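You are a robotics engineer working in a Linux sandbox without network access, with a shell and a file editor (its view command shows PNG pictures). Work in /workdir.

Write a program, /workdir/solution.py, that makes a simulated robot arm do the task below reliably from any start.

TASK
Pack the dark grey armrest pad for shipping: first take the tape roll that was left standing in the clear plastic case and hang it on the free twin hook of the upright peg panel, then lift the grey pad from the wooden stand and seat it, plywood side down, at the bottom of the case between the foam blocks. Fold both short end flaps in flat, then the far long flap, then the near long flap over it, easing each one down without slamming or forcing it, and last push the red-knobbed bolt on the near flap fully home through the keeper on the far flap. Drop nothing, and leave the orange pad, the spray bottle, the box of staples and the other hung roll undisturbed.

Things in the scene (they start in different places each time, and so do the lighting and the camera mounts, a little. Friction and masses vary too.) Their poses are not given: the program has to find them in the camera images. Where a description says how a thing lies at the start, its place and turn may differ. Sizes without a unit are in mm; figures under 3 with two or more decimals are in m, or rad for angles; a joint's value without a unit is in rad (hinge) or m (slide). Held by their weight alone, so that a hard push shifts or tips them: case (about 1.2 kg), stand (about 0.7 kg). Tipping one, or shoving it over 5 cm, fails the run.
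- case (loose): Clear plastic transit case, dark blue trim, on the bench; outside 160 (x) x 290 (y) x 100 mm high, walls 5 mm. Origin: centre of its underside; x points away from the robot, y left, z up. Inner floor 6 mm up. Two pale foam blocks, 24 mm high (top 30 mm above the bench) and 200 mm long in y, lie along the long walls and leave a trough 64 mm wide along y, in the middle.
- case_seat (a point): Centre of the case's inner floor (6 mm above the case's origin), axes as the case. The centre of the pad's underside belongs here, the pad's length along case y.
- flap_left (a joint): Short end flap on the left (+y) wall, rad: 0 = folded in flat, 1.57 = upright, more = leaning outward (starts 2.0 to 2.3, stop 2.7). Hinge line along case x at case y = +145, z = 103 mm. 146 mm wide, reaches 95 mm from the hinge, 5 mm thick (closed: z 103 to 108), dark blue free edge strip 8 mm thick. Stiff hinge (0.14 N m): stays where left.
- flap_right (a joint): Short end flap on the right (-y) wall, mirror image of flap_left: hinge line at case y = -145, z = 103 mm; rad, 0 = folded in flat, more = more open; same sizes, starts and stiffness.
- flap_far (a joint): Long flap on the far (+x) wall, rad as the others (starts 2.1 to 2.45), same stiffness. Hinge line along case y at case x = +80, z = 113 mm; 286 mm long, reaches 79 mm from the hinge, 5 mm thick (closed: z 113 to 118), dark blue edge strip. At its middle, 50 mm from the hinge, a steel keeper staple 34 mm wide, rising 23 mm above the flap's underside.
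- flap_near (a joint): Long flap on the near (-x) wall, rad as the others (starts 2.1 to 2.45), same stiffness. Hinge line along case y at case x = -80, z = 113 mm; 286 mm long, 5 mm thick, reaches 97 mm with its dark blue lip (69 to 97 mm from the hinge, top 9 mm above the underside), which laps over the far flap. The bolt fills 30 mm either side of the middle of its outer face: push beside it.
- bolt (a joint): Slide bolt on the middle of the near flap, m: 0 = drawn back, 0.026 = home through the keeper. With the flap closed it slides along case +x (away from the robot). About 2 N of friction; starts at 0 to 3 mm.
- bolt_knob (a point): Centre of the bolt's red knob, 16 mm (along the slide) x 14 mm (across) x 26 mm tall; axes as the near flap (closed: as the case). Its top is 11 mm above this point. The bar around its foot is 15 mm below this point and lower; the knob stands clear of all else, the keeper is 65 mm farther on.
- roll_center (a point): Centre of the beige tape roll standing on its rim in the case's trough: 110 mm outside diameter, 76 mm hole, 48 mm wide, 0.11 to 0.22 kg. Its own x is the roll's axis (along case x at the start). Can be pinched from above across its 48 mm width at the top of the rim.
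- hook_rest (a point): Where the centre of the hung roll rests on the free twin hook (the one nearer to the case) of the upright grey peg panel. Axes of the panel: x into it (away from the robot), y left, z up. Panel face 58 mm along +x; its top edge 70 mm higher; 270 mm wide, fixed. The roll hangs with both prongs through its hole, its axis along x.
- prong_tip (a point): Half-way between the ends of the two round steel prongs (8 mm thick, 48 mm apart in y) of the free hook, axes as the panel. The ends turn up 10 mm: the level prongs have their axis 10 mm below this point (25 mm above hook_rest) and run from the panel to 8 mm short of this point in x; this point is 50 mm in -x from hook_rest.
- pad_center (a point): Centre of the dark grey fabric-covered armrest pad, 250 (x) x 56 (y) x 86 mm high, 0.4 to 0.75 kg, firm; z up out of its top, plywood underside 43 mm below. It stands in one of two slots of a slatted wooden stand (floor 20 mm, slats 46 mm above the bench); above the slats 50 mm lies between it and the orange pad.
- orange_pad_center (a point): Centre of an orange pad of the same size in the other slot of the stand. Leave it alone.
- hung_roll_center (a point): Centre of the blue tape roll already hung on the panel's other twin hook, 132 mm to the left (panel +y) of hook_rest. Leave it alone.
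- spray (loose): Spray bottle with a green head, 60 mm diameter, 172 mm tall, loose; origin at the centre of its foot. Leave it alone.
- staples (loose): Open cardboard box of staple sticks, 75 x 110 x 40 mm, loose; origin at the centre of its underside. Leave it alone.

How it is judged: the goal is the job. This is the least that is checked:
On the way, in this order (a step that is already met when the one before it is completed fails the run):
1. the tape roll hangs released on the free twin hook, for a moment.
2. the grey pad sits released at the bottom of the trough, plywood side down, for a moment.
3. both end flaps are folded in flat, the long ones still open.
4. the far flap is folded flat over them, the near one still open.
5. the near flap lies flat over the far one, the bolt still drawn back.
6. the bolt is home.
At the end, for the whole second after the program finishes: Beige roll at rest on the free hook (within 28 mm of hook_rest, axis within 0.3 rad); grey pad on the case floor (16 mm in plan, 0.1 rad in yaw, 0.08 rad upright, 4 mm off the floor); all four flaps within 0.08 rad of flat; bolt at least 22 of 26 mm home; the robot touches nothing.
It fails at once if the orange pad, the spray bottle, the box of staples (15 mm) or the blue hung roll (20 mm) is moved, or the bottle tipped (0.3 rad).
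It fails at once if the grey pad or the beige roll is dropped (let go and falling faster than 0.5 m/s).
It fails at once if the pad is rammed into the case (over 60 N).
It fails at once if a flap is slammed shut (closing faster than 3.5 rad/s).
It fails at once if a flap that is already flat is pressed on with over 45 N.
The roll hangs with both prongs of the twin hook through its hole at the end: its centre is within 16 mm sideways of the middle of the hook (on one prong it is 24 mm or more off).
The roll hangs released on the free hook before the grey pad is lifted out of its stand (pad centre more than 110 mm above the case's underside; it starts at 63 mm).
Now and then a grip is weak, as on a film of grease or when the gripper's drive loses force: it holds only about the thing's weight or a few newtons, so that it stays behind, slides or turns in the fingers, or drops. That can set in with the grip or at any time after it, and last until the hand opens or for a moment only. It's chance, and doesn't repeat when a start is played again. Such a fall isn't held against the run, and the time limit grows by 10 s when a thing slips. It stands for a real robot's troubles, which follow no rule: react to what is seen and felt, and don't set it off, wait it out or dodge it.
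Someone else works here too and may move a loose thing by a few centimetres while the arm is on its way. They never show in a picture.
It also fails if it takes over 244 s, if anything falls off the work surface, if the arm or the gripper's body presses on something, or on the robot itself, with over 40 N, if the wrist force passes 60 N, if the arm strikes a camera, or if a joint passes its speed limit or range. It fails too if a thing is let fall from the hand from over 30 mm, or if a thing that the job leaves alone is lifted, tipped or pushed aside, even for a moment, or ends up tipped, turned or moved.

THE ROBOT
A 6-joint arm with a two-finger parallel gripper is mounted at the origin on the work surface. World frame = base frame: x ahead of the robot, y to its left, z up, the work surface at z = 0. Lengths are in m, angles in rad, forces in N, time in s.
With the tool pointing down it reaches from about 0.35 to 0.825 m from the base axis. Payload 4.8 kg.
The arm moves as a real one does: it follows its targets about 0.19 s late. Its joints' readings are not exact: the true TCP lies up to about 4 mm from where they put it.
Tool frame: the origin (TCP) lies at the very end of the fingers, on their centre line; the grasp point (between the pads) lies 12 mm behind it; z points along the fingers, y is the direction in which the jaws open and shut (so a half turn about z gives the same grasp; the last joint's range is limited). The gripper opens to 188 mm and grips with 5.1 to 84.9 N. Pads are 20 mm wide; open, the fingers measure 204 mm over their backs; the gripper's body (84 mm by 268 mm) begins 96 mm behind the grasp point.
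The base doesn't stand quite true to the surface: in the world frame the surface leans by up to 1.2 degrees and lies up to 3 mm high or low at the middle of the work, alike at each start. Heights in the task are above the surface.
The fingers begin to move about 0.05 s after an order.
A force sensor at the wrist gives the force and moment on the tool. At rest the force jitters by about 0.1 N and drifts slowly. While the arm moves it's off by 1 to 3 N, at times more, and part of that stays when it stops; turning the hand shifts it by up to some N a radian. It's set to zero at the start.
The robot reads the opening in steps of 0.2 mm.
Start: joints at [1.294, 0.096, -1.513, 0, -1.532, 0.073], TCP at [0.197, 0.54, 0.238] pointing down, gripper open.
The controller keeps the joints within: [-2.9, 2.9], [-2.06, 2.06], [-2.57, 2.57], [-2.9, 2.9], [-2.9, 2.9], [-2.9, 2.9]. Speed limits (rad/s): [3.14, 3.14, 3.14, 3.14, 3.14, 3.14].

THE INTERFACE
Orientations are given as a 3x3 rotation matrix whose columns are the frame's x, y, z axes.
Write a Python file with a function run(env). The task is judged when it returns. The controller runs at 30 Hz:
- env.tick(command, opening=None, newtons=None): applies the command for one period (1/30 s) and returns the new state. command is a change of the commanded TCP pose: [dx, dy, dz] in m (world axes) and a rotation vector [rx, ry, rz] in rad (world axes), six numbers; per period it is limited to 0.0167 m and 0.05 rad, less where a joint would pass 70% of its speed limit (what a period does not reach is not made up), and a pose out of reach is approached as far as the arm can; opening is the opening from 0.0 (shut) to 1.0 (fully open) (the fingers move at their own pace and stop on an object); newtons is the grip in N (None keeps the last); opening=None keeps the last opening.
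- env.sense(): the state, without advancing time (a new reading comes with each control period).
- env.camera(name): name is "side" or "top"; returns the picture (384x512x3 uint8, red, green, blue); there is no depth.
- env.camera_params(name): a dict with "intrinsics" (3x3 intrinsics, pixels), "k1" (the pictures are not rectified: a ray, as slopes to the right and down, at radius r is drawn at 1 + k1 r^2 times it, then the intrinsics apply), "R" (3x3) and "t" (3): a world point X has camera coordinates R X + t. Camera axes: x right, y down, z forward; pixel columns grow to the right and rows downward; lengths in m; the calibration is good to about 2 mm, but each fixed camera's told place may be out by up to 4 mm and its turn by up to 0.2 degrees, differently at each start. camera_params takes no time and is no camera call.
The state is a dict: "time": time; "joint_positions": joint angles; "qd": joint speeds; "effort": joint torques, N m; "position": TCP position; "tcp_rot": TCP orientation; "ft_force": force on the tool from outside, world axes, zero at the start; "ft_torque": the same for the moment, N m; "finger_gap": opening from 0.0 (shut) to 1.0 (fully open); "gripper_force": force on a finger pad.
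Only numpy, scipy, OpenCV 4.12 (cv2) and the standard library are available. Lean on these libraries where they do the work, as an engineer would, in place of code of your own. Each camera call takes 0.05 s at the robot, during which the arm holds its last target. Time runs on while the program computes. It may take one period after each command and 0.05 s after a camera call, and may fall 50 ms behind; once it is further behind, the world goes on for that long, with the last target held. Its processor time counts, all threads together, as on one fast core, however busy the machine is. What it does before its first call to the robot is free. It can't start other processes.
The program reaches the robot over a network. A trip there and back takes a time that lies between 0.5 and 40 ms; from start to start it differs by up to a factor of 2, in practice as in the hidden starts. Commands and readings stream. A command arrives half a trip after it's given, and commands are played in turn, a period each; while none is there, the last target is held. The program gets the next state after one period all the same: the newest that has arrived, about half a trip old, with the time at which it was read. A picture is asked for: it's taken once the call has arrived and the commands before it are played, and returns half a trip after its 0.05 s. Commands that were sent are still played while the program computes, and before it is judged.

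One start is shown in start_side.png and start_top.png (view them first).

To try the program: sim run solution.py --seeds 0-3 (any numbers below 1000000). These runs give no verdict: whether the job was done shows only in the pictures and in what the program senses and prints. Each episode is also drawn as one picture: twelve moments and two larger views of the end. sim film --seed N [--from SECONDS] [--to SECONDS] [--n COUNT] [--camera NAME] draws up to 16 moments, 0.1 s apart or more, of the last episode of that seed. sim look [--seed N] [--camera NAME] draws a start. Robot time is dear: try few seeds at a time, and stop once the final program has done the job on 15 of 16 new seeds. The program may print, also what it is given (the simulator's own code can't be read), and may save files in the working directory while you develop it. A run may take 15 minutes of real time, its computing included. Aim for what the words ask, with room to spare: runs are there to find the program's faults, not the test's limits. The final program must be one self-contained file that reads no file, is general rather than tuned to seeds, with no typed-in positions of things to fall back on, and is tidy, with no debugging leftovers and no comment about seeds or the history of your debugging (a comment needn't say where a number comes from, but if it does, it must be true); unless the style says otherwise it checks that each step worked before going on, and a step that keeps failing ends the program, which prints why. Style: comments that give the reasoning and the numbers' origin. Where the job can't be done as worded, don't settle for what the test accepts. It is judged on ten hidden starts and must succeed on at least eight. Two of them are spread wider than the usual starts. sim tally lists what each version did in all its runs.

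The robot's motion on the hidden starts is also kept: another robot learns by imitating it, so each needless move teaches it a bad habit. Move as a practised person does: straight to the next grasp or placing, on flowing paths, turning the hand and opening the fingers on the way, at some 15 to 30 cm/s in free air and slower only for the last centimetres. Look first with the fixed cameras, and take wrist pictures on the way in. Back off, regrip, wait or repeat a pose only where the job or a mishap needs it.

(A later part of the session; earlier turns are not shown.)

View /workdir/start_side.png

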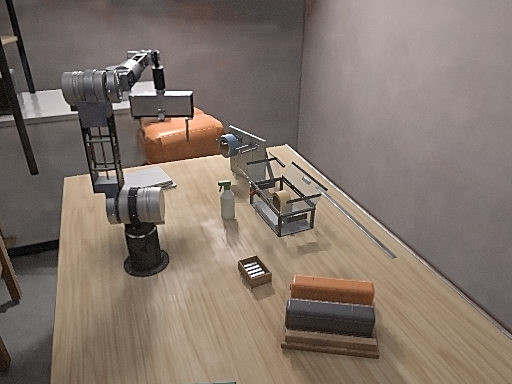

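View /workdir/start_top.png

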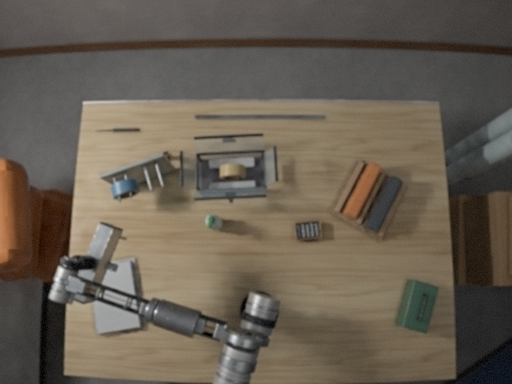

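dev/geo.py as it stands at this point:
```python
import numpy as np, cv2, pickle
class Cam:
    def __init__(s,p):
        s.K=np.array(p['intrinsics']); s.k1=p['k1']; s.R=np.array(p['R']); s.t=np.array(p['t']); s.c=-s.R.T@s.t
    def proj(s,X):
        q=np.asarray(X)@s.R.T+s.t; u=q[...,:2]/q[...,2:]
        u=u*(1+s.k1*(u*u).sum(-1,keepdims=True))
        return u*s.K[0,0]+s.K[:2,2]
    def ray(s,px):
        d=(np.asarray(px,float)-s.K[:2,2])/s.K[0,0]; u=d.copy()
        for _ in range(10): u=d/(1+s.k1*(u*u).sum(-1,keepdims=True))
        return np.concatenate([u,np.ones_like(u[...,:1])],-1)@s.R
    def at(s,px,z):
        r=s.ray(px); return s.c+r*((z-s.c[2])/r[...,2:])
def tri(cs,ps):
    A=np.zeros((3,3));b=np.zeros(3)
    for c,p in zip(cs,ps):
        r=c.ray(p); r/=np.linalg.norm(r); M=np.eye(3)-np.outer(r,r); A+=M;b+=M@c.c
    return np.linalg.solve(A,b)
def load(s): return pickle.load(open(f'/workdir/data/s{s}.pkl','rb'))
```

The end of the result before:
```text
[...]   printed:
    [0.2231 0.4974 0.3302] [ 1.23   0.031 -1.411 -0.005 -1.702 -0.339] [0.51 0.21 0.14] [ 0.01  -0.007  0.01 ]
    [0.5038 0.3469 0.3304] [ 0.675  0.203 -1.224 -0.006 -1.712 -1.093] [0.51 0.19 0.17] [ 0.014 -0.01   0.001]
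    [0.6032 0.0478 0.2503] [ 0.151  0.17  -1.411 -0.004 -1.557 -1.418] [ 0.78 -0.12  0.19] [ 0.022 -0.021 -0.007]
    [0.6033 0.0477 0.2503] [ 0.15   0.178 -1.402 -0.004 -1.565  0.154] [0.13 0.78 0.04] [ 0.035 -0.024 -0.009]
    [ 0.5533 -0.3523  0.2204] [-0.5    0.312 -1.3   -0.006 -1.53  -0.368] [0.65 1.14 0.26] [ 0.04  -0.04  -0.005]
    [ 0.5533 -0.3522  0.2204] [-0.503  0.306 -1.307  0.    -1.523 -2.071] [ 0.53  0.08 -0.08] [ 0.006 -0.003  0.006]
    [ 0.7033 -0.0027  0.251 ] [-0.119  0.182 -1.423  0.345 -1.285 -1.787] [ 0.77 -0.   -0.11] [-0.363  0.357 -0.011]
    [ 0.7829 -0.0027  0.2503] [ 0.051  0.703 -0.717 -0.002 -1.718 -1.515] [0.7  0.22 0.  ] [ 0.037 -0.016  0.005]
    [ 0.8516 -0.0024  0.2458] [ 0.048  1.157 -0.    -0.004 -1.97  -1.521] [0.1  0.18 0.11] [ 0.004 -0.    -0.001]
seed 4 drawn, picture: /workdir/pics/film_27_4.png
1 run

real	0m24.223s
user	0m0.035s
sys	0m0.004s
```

```bash
cd /workdir; python3 - <<'E'
import sys; sys.path.insert(0,'dev')
from geo import *
from scipy.spatial.transform import Rotation as Rot
from scipy.optimize import least_squares
np.set_printoptions(suppress=True,linewidth=160)
d=pickle.load(open('data/probe.pkl','rb')); L=d['log']
for l in L[:70:2]: print(round(l['time'],3),(l['P']*1e3).round(1),(l['position']*1e3).round(1),Rot.from_matrix(l['tcp_rot']@l['R'].T).as_rotvec().round(4),round(l['finger_gap'],3),l['ft_force'].round(2))
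q=np.array([l['joint_positions'] for l in L]);p=np.array([l['position'] for l in L]);R=np.array([l['tcp_rot'] for l in L])
# product of exponentials fit
def fk(x,q,ax):
    T=np.tile(np.eye(3),(len(q),1,1)); t=np.zeros((len(q),3))
    for i in range(6):
        t=t+T@x[3*i:3*i+3]; T=T@Rot.from_rotvec(np.outer(q[:,i],ax[i])).as_matrix()
    return t+T@x[18:21],T
import itertools
best=[]
for sg in itertools.product([1,-1],repeat=5):
    ax=np.array([[0,0,1],[0,sg[0],0],[0,sg[1],0],[0,0,sg[2]],[0,sg[3],0],[0,0,sg[4]]],float)
    _,T=fk(np.zeros(21),q[::20],ax); M=np.transpose(T,(0,2,1))@R[::20]
    best.append((M.std(0).sum(),sg,M.mean(0).round(3)))
best.sort(key=lambda b:b[0]); print(best[0]); sg=best[0][1]
ax=np.array([[0,0,1],[0,sg[0],0],[0,sg[1],0],[0,0,sg[2]],[0,sg[3],0],[0,0,sg[4]]],float)
r=least_squares(lambda x:np.r_[(fk(x,q[::5],ax)[0]-p[::5]).ravel(),1e-5*x],np.zeros(21)); print(r.x.reshape(-1,3).round(4),np.abs(r.fun).max())
ims=[]
for n,crop in (('top',(slice(60,330),slice(60,420))),('side',(slice(20,290),slice(100,460)))):
    a=[cv2.resize(np.ascontiguousarray(s[n][crop][:,:,::-1]),None,fx=1.7,fy=1.7,interpolation=cv2.INTER_CUBIC) for s in d['shots']]
    cv2.imwrite(f'/tmp/{n}.png',np.vstack([np.hstack(a[i:i+3]) for i in (0,3,6)]))
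E
```

View /tmp/top.png

View /tmp/side.png

View /workdir/pics/film_27_4.png

```text
0.025 [193.9 542.2 238.7] [193.8 542.5 238.1] [ 0.     -0.     -0.0021] 1.0 [0.2  0.   0.03]
0.092 [195.1 540.3 242.8] [193.8 542.5 238.2] [ 0.0003  0.0002 -0.0176] 0.985 [ 0.07 -0.08 -0.09]
0.158 [197.2 536.9 250.2] [193.8 542.5 238.8] [ 0.0011  0.0004 -0.0422] 0.921 [ 0.57 -0.23 -0.34]
0.225 [200.1 532.3 260.1] [194.2 541.1 241.3] [ 0.0006  0.0012 -0.0684] 0.84 [-0.37  0.37 -0.58]
0.292 [203.4 527.  271.7] [196.2 538.3 246.4] [-0.0001  0.0007 -0.0935] 0.755 [ 0.42 -0.51 -0.75]
0.358 [206.9 521.2 284.1] [198.5 534.9 254. ] [ 0.0004  0.0006 -0.1131] 0.67 [-0.17  0.04 -0.8 ]
0.425 [210.4 515.5 296.4] [201.4 530.7 263.5] [ 0.0009  0.0004 -0.1251] 0.584 [ 0.13  0.9  -0.45]
0.492 [213.7 510.2 308. ] [204.7 525.8 274.5] [ 0.0015  0.0001 -0.1283] 0.522 [ 0.63  0.8  -0.64]
0.558 [216.6 505.6 317.9] [208.1 520.7 286.2] [ 0.0022 -0.0005 -0.1225] 0.505 [-0.05  0.67 -0.88]
0.625 [218.7 502.2 325.3] [211.5 515.5 297.7] [ 0.0025 -0.0011 -0.107 ] 0.502 [ 0.81 -0.4   0.32]
0.692 [219.8 500.3 329.4] [214.5 510.4 308.4] [ 0.002  -0.0016 -0.0823] 0.5 [ 0.41 -0.11  0.79]
0.758 [220. 500. 330.] [216.7 505.3 317.2] [-0.0007 -0.0015 -0.0508] 0.5 [-0.09  0.24  0.27]
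0.825 [220. 500. 330.] [217.9 500.8 323.6] [-0.0048 -0.0007 -0.0268] 0.5 [ 0.98 -2.17  1.47]
0.892 [220. 500. 330.] [219.2 499.4 327.1] [-0.004  -0.0012 -0.0131] 0.5 [0.99 0.32 0.51]
0.958 [220. 500. 330.] [220.2 498.5 328.7] [-0.004  -0.002  -0.0064] 0.5 [ 0.9   0.08 -0.16]
1.025 [220. 500. 330.] [221.  498.1 329.4] [-0.0041 -0.0024 -0.0033] 0.5 [0.46 0.23 0.25]
1.092 [220. 500. 330.] [221.7 497.8 329.7] [-0.0041 -0.0029 -0.0021] 0.5 [0.89 0.23 0.3 ]
1.158 [220. 500. 330.] [222.1 497.7 329.9] [-0.004  -0.0033 -0.0018] 0.5 [ 0.37 -0.11  0.26]
1.225 [220. 500. 330.] [222.5 497.6 330. ] [-0.0039 -0.0037 -0.0019] 0.5 [0.75 0.14 0.22]
1.292 [220. 500. 330.] [222.7 497.5 330.1] [-0.0038 -0.0039 -0.0021] 0.5 [ 0.83  0.12 -0.08]
1.5 [220.2 499.9 330. ] [223.1 497.4 330.3] [-0.0036 -0.0043 -0.0027] 0.5 [0.59 0.02 0.13]
1.567 [222.  498.9 330. ] [223.2 497.4 330.3] [-0.0036 -0.0044 -0.0041] 0.5 [0.4  0.01 0.38]
1.633 [225.3 497.1 330. ] [223.4 497.3 330.3] [-0.0035 -0.0043 -0.0061] 0.5 [-0.06 -0.25  0.01]
1.7 [230.2 494.5 330. ] [224.6 496.7 330.5] [-0.0033 -0.0044 -0.0086] 0.5 [-0.01  0.05 -0.49]
1.767 [236.5 491.2 330. ] [227.  495.6 330.7] [-0.0028 -0.0045 -0.0112] 0.5 [ 0.21 -0.32  0.19]
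1.833 [244.  487.1 330. ] [230.7 493.8 331.1] [-0.0023 -0.0047 -0.014 ] 0.5 [ 0.33  0.63 -0.25]
1.9 [252.7 482.5 330. ] [235.8 491.3 331.5] [-0.0016 -0.0049 -0.0167] 0.5 [0.03 0.62 0.37]
1.967 [262.5 477.3 330. ] [242.2 488.1 331.9] [-0.001  -0.0052 -0.0192] 0.5 [0.22 0.5  0.11]
2.033 [273.1 471.5 330. ] [249.9 484.2 332.2] [-0.0006 -0.0054 -0.0216] 0.5 [0.13 0.19 0.4 ]
2.1 [284.6 465.4 330. ] [258.6 479.6 332.3] [-0.0005 -0.0055 -0.0237] 0.5 [-0.3  -0.09  0.61]
2.167 [296.7 458.9 330. ] [268.2 474.2 332.2] [-0.0007 -0.0054 -0.0256] 0.5 [-0.21  0.26  0.4 ]
2.233 [309.4 452.1 330. ] [278.6 468.2 332.2] [-0.0008 -0.0054 -0.0271] 0.5 [ 0.34  0.71 -0.23]
2.3 [322.5 445.1 330. ] [289.7 461.5 332.2] [-0.0009 -0.0054 -0.0283] 0.5 [ 0.21  0.52 -0.38]
2.367 [336.  437.9 330. ] [301.4 454.5 332.7] [-0.0004 -0.0058 -0.0292] 0.5 [ 0.55 -0.25 -0.09]
2.433 [349.7 430.5 330. ] [313.8 447.7 333. ] [ 0.0002 -0.0062 -0.0297] 0.5 [ 0.36 -0.21  0.03]
(np.float64(1.1371713192692547e-15), (1, -1, 1, -1, 1), array([[-1., -0.,  0.],
       [ 0., -1., -0.],
       [ 0., -0.,  1.]]))
[[ 0.     -0.      0.1219]
 [ 0.      0.0036  0.1219]
 [-0.      0.0036  0.3863]
 [-0.      0.0036  0.2684]
 [ 0.     -0.0263  0.2684]
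 [ 0.     -0.0263  0.1846]
 [ 0.     -0.      0.1846]] 3.862999999857161e-06
```

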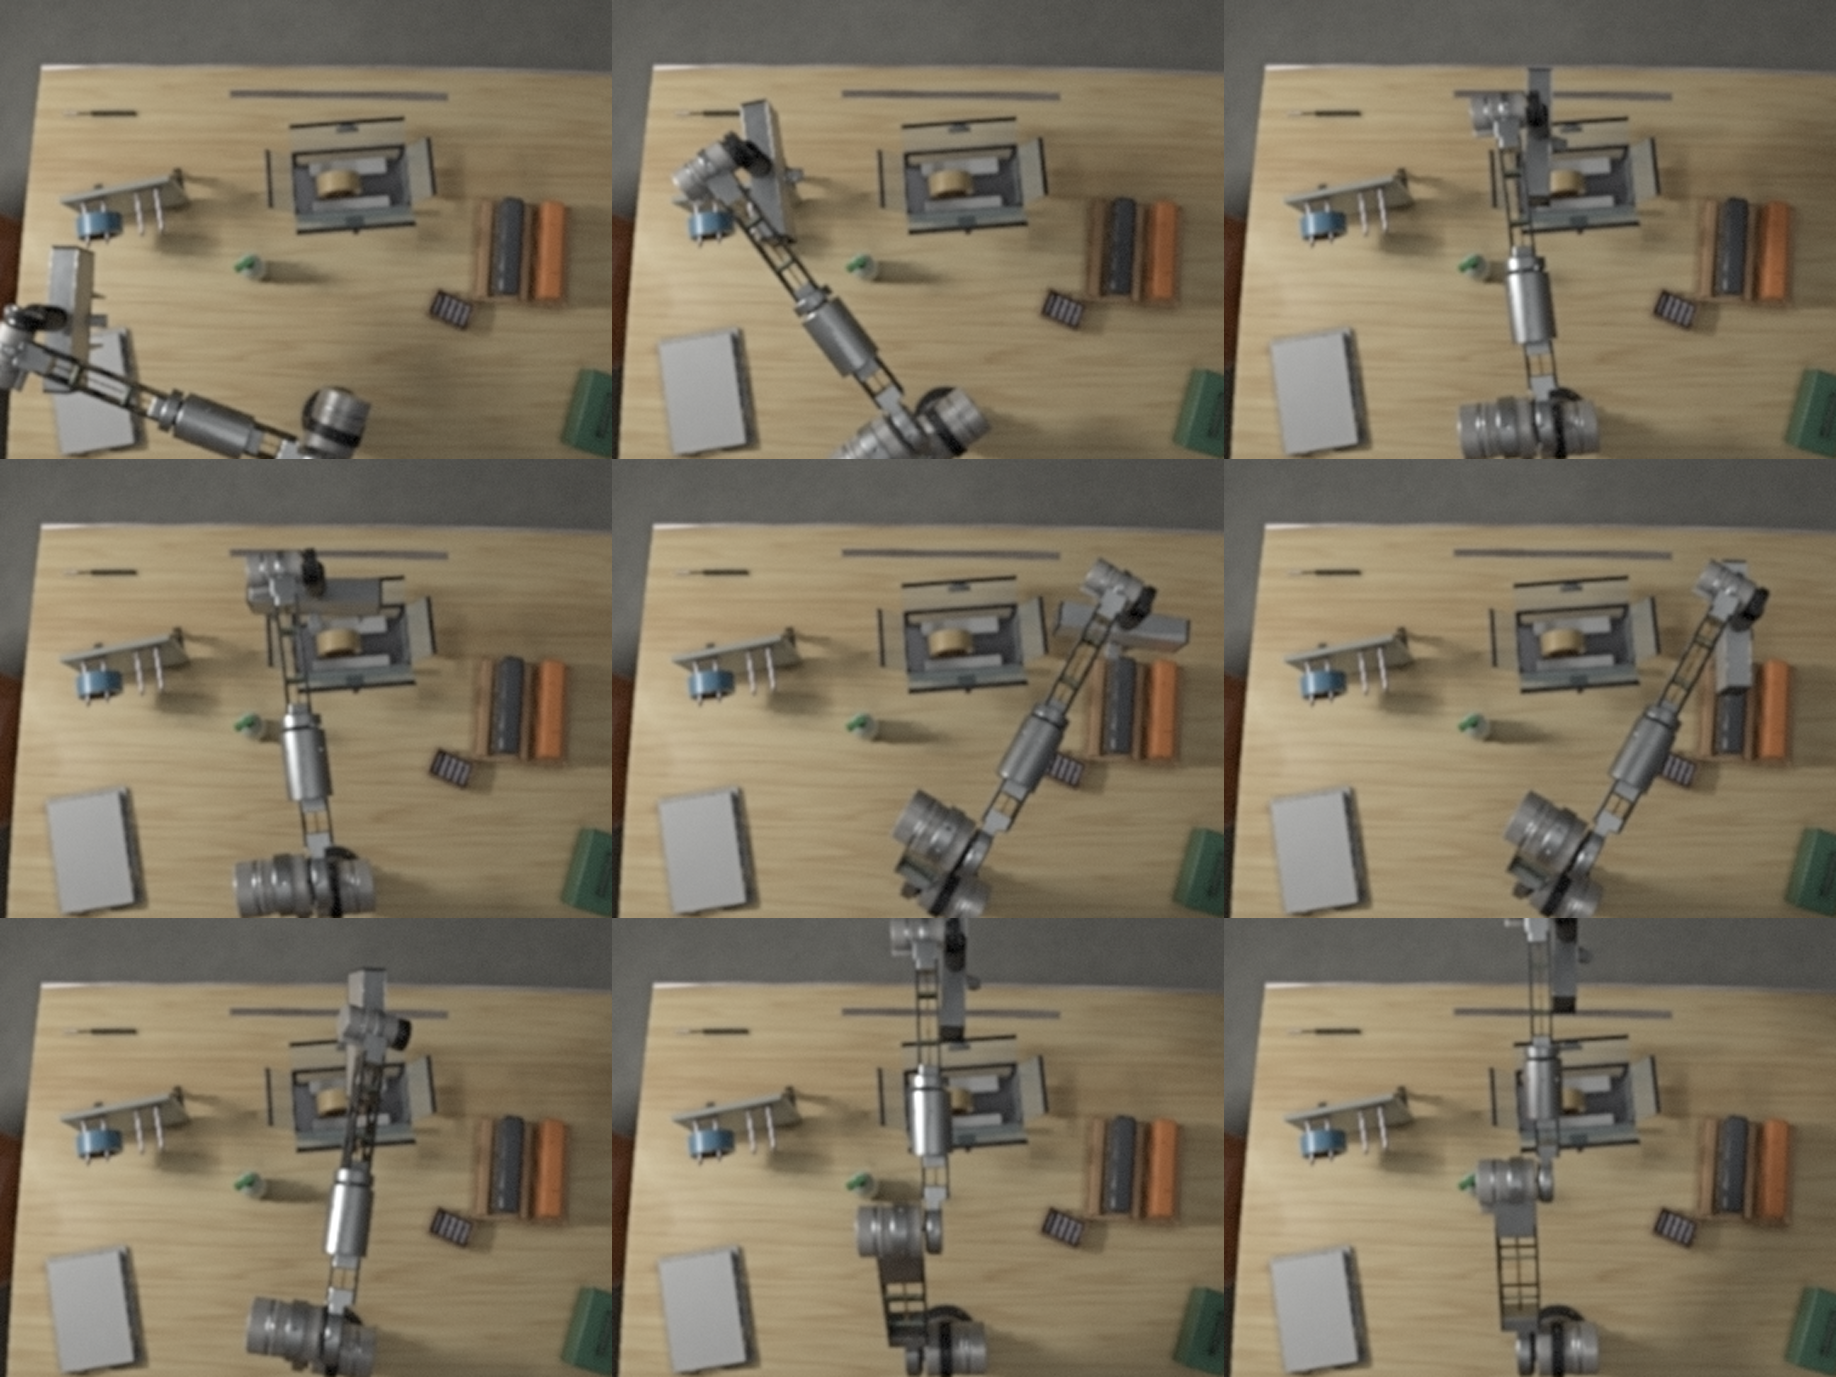

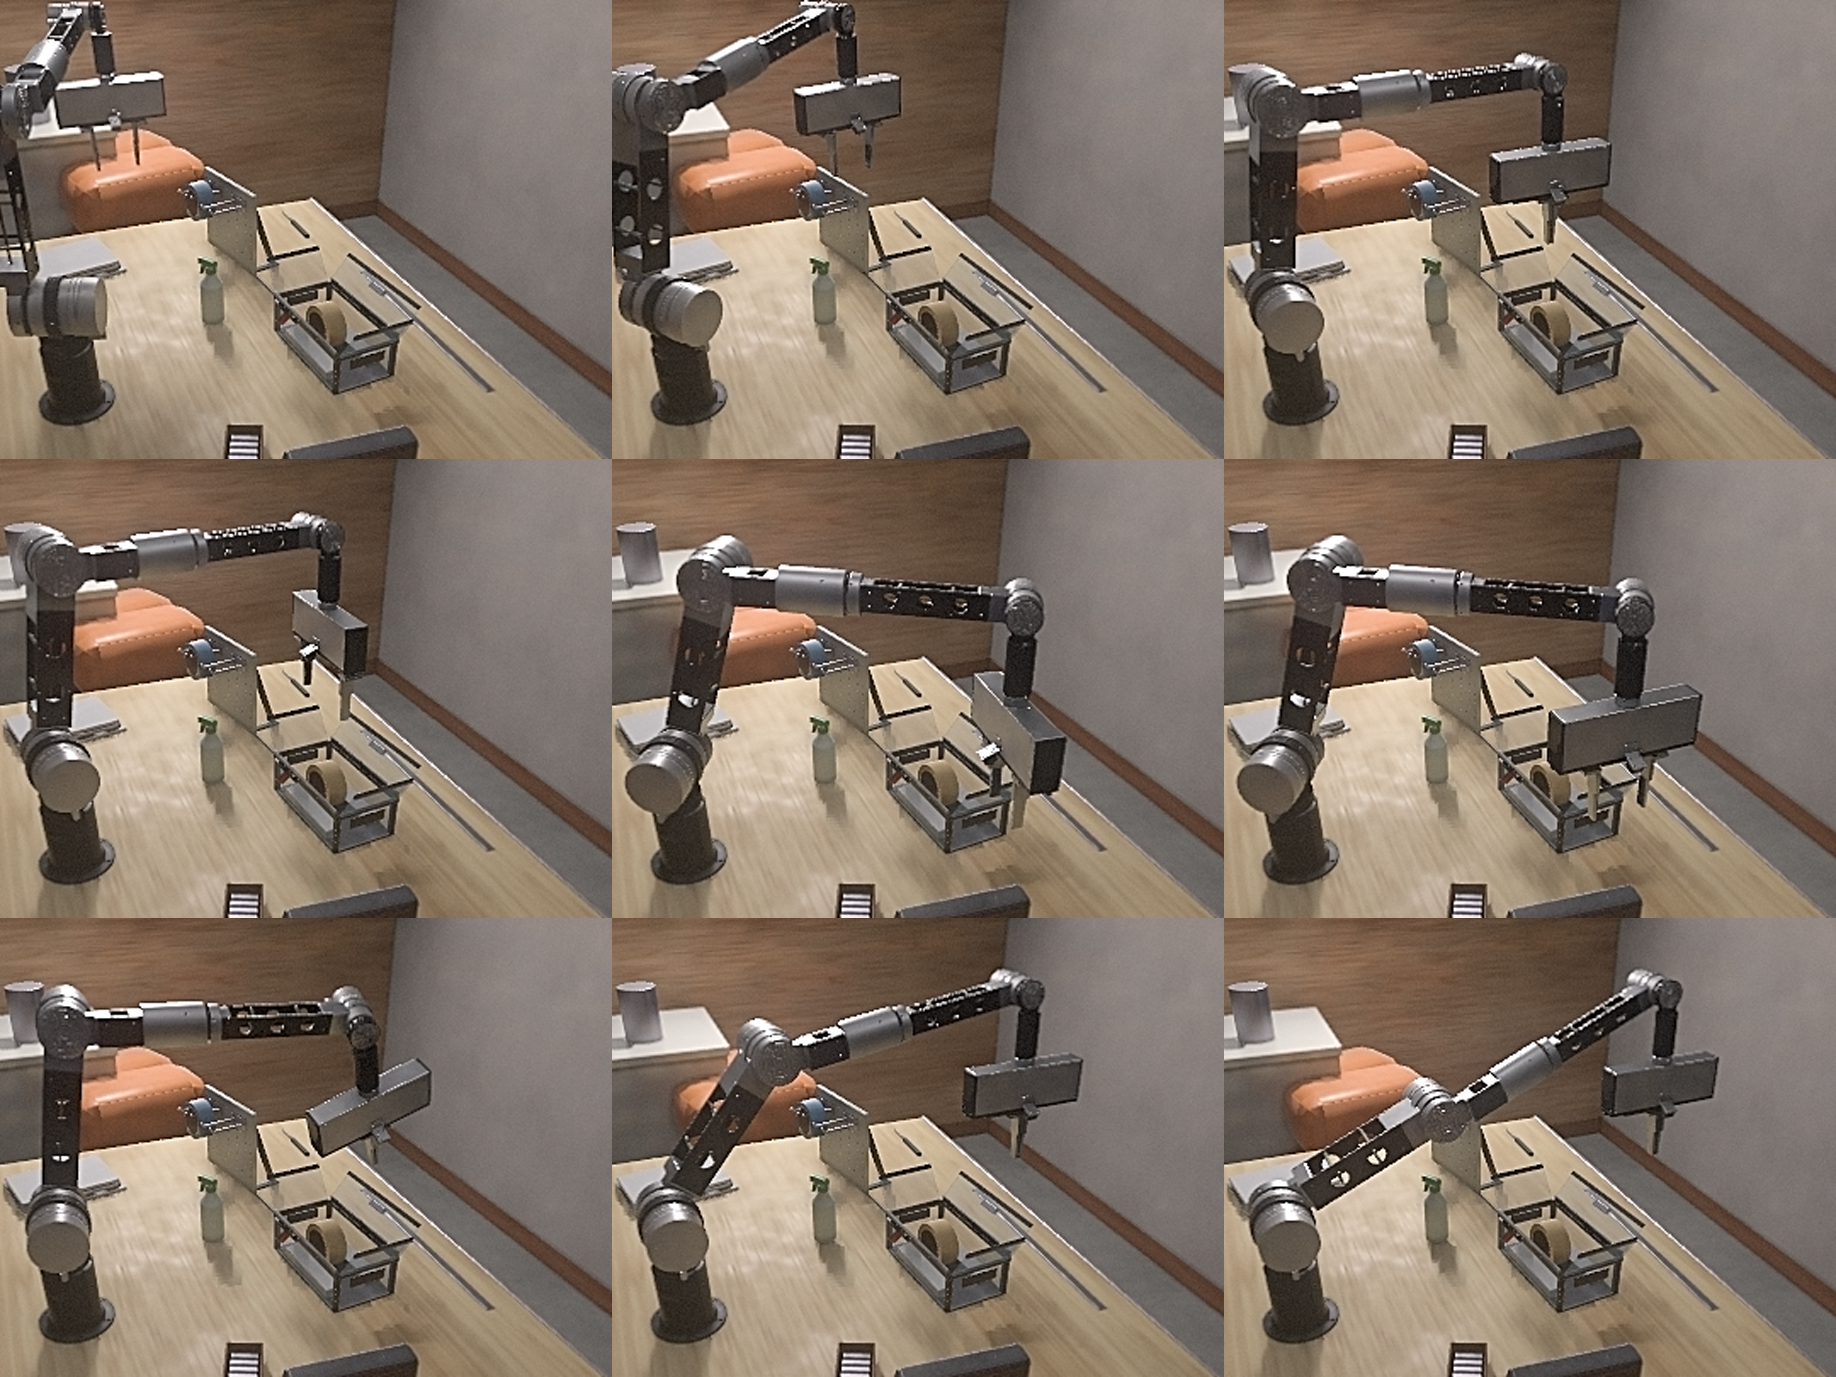

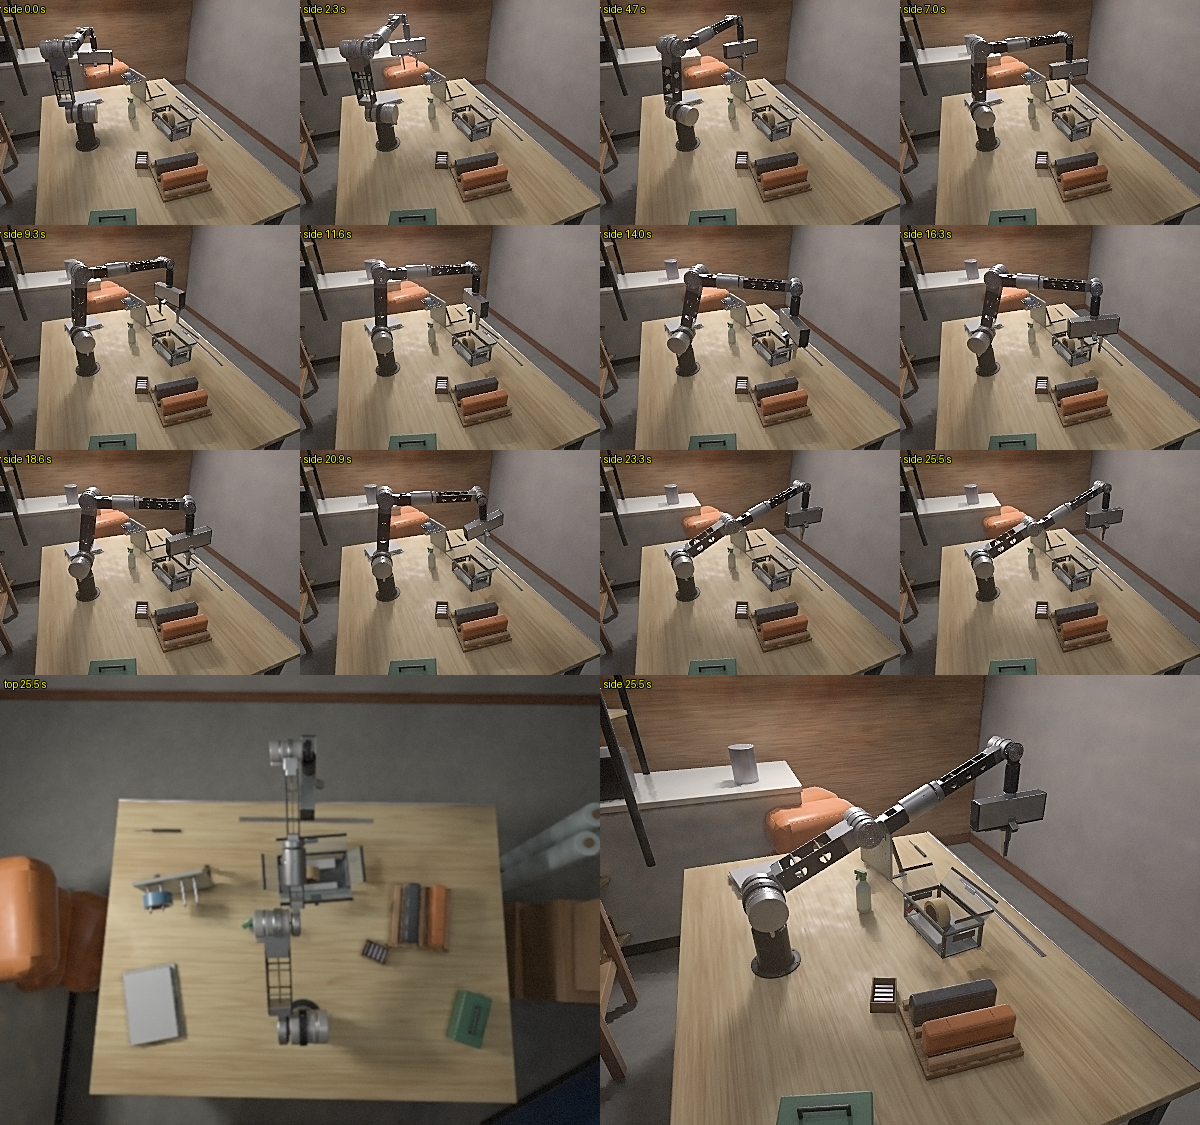

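```bash
cd /workdir; python3 - <<'E'
import sys; sys.path.insert(0,'dev')
from geo import *
rows=[]
for s,tc,sc in ((8,(263,166),(293,218)),(21,(275,160),(308,218)),(14,(246,154),(288,206))):
    d=load(s); r=[]
    for n,c in (('top',tc),('side',sc)):
        a=np.mean(d[n],0).astype(np.uint8)[c[1]-48:c[1]+48,c[0]-58:c[0]+58,::-1]
        r.append(cv2.resize(a,None,fx=7,fy=7,interpolation=cv2.INTER_CUBIC))
    rows.append(np.hstack(r))
cv2.imwrite('/tmp/a.png',np.vstack(rows))
rows=[]
for s,tc,sc in ((8,(150,148),(255,158)),(21,(152,200),(228,165)),(22,(158,196),(226,168))):
    d=load(s); r=[]
    for n,c in (('top',tc),('side',sc)):
        a=np.mean(d[n],0).astype(np.uint8)[c[1]-38:c[1]+38,c[0]-48:c[0]+48,::-1]
        r.append(cv2.resize(a,None,fx=8,fy=8,interpolation=cv2.INTER_CUBIC))
    rows.append(np.hstack(r))
cv2.imwrite('/tmp/b.png',np.vstack(rows))
E
```

View /tmp/a.png

View /tmp/b.png

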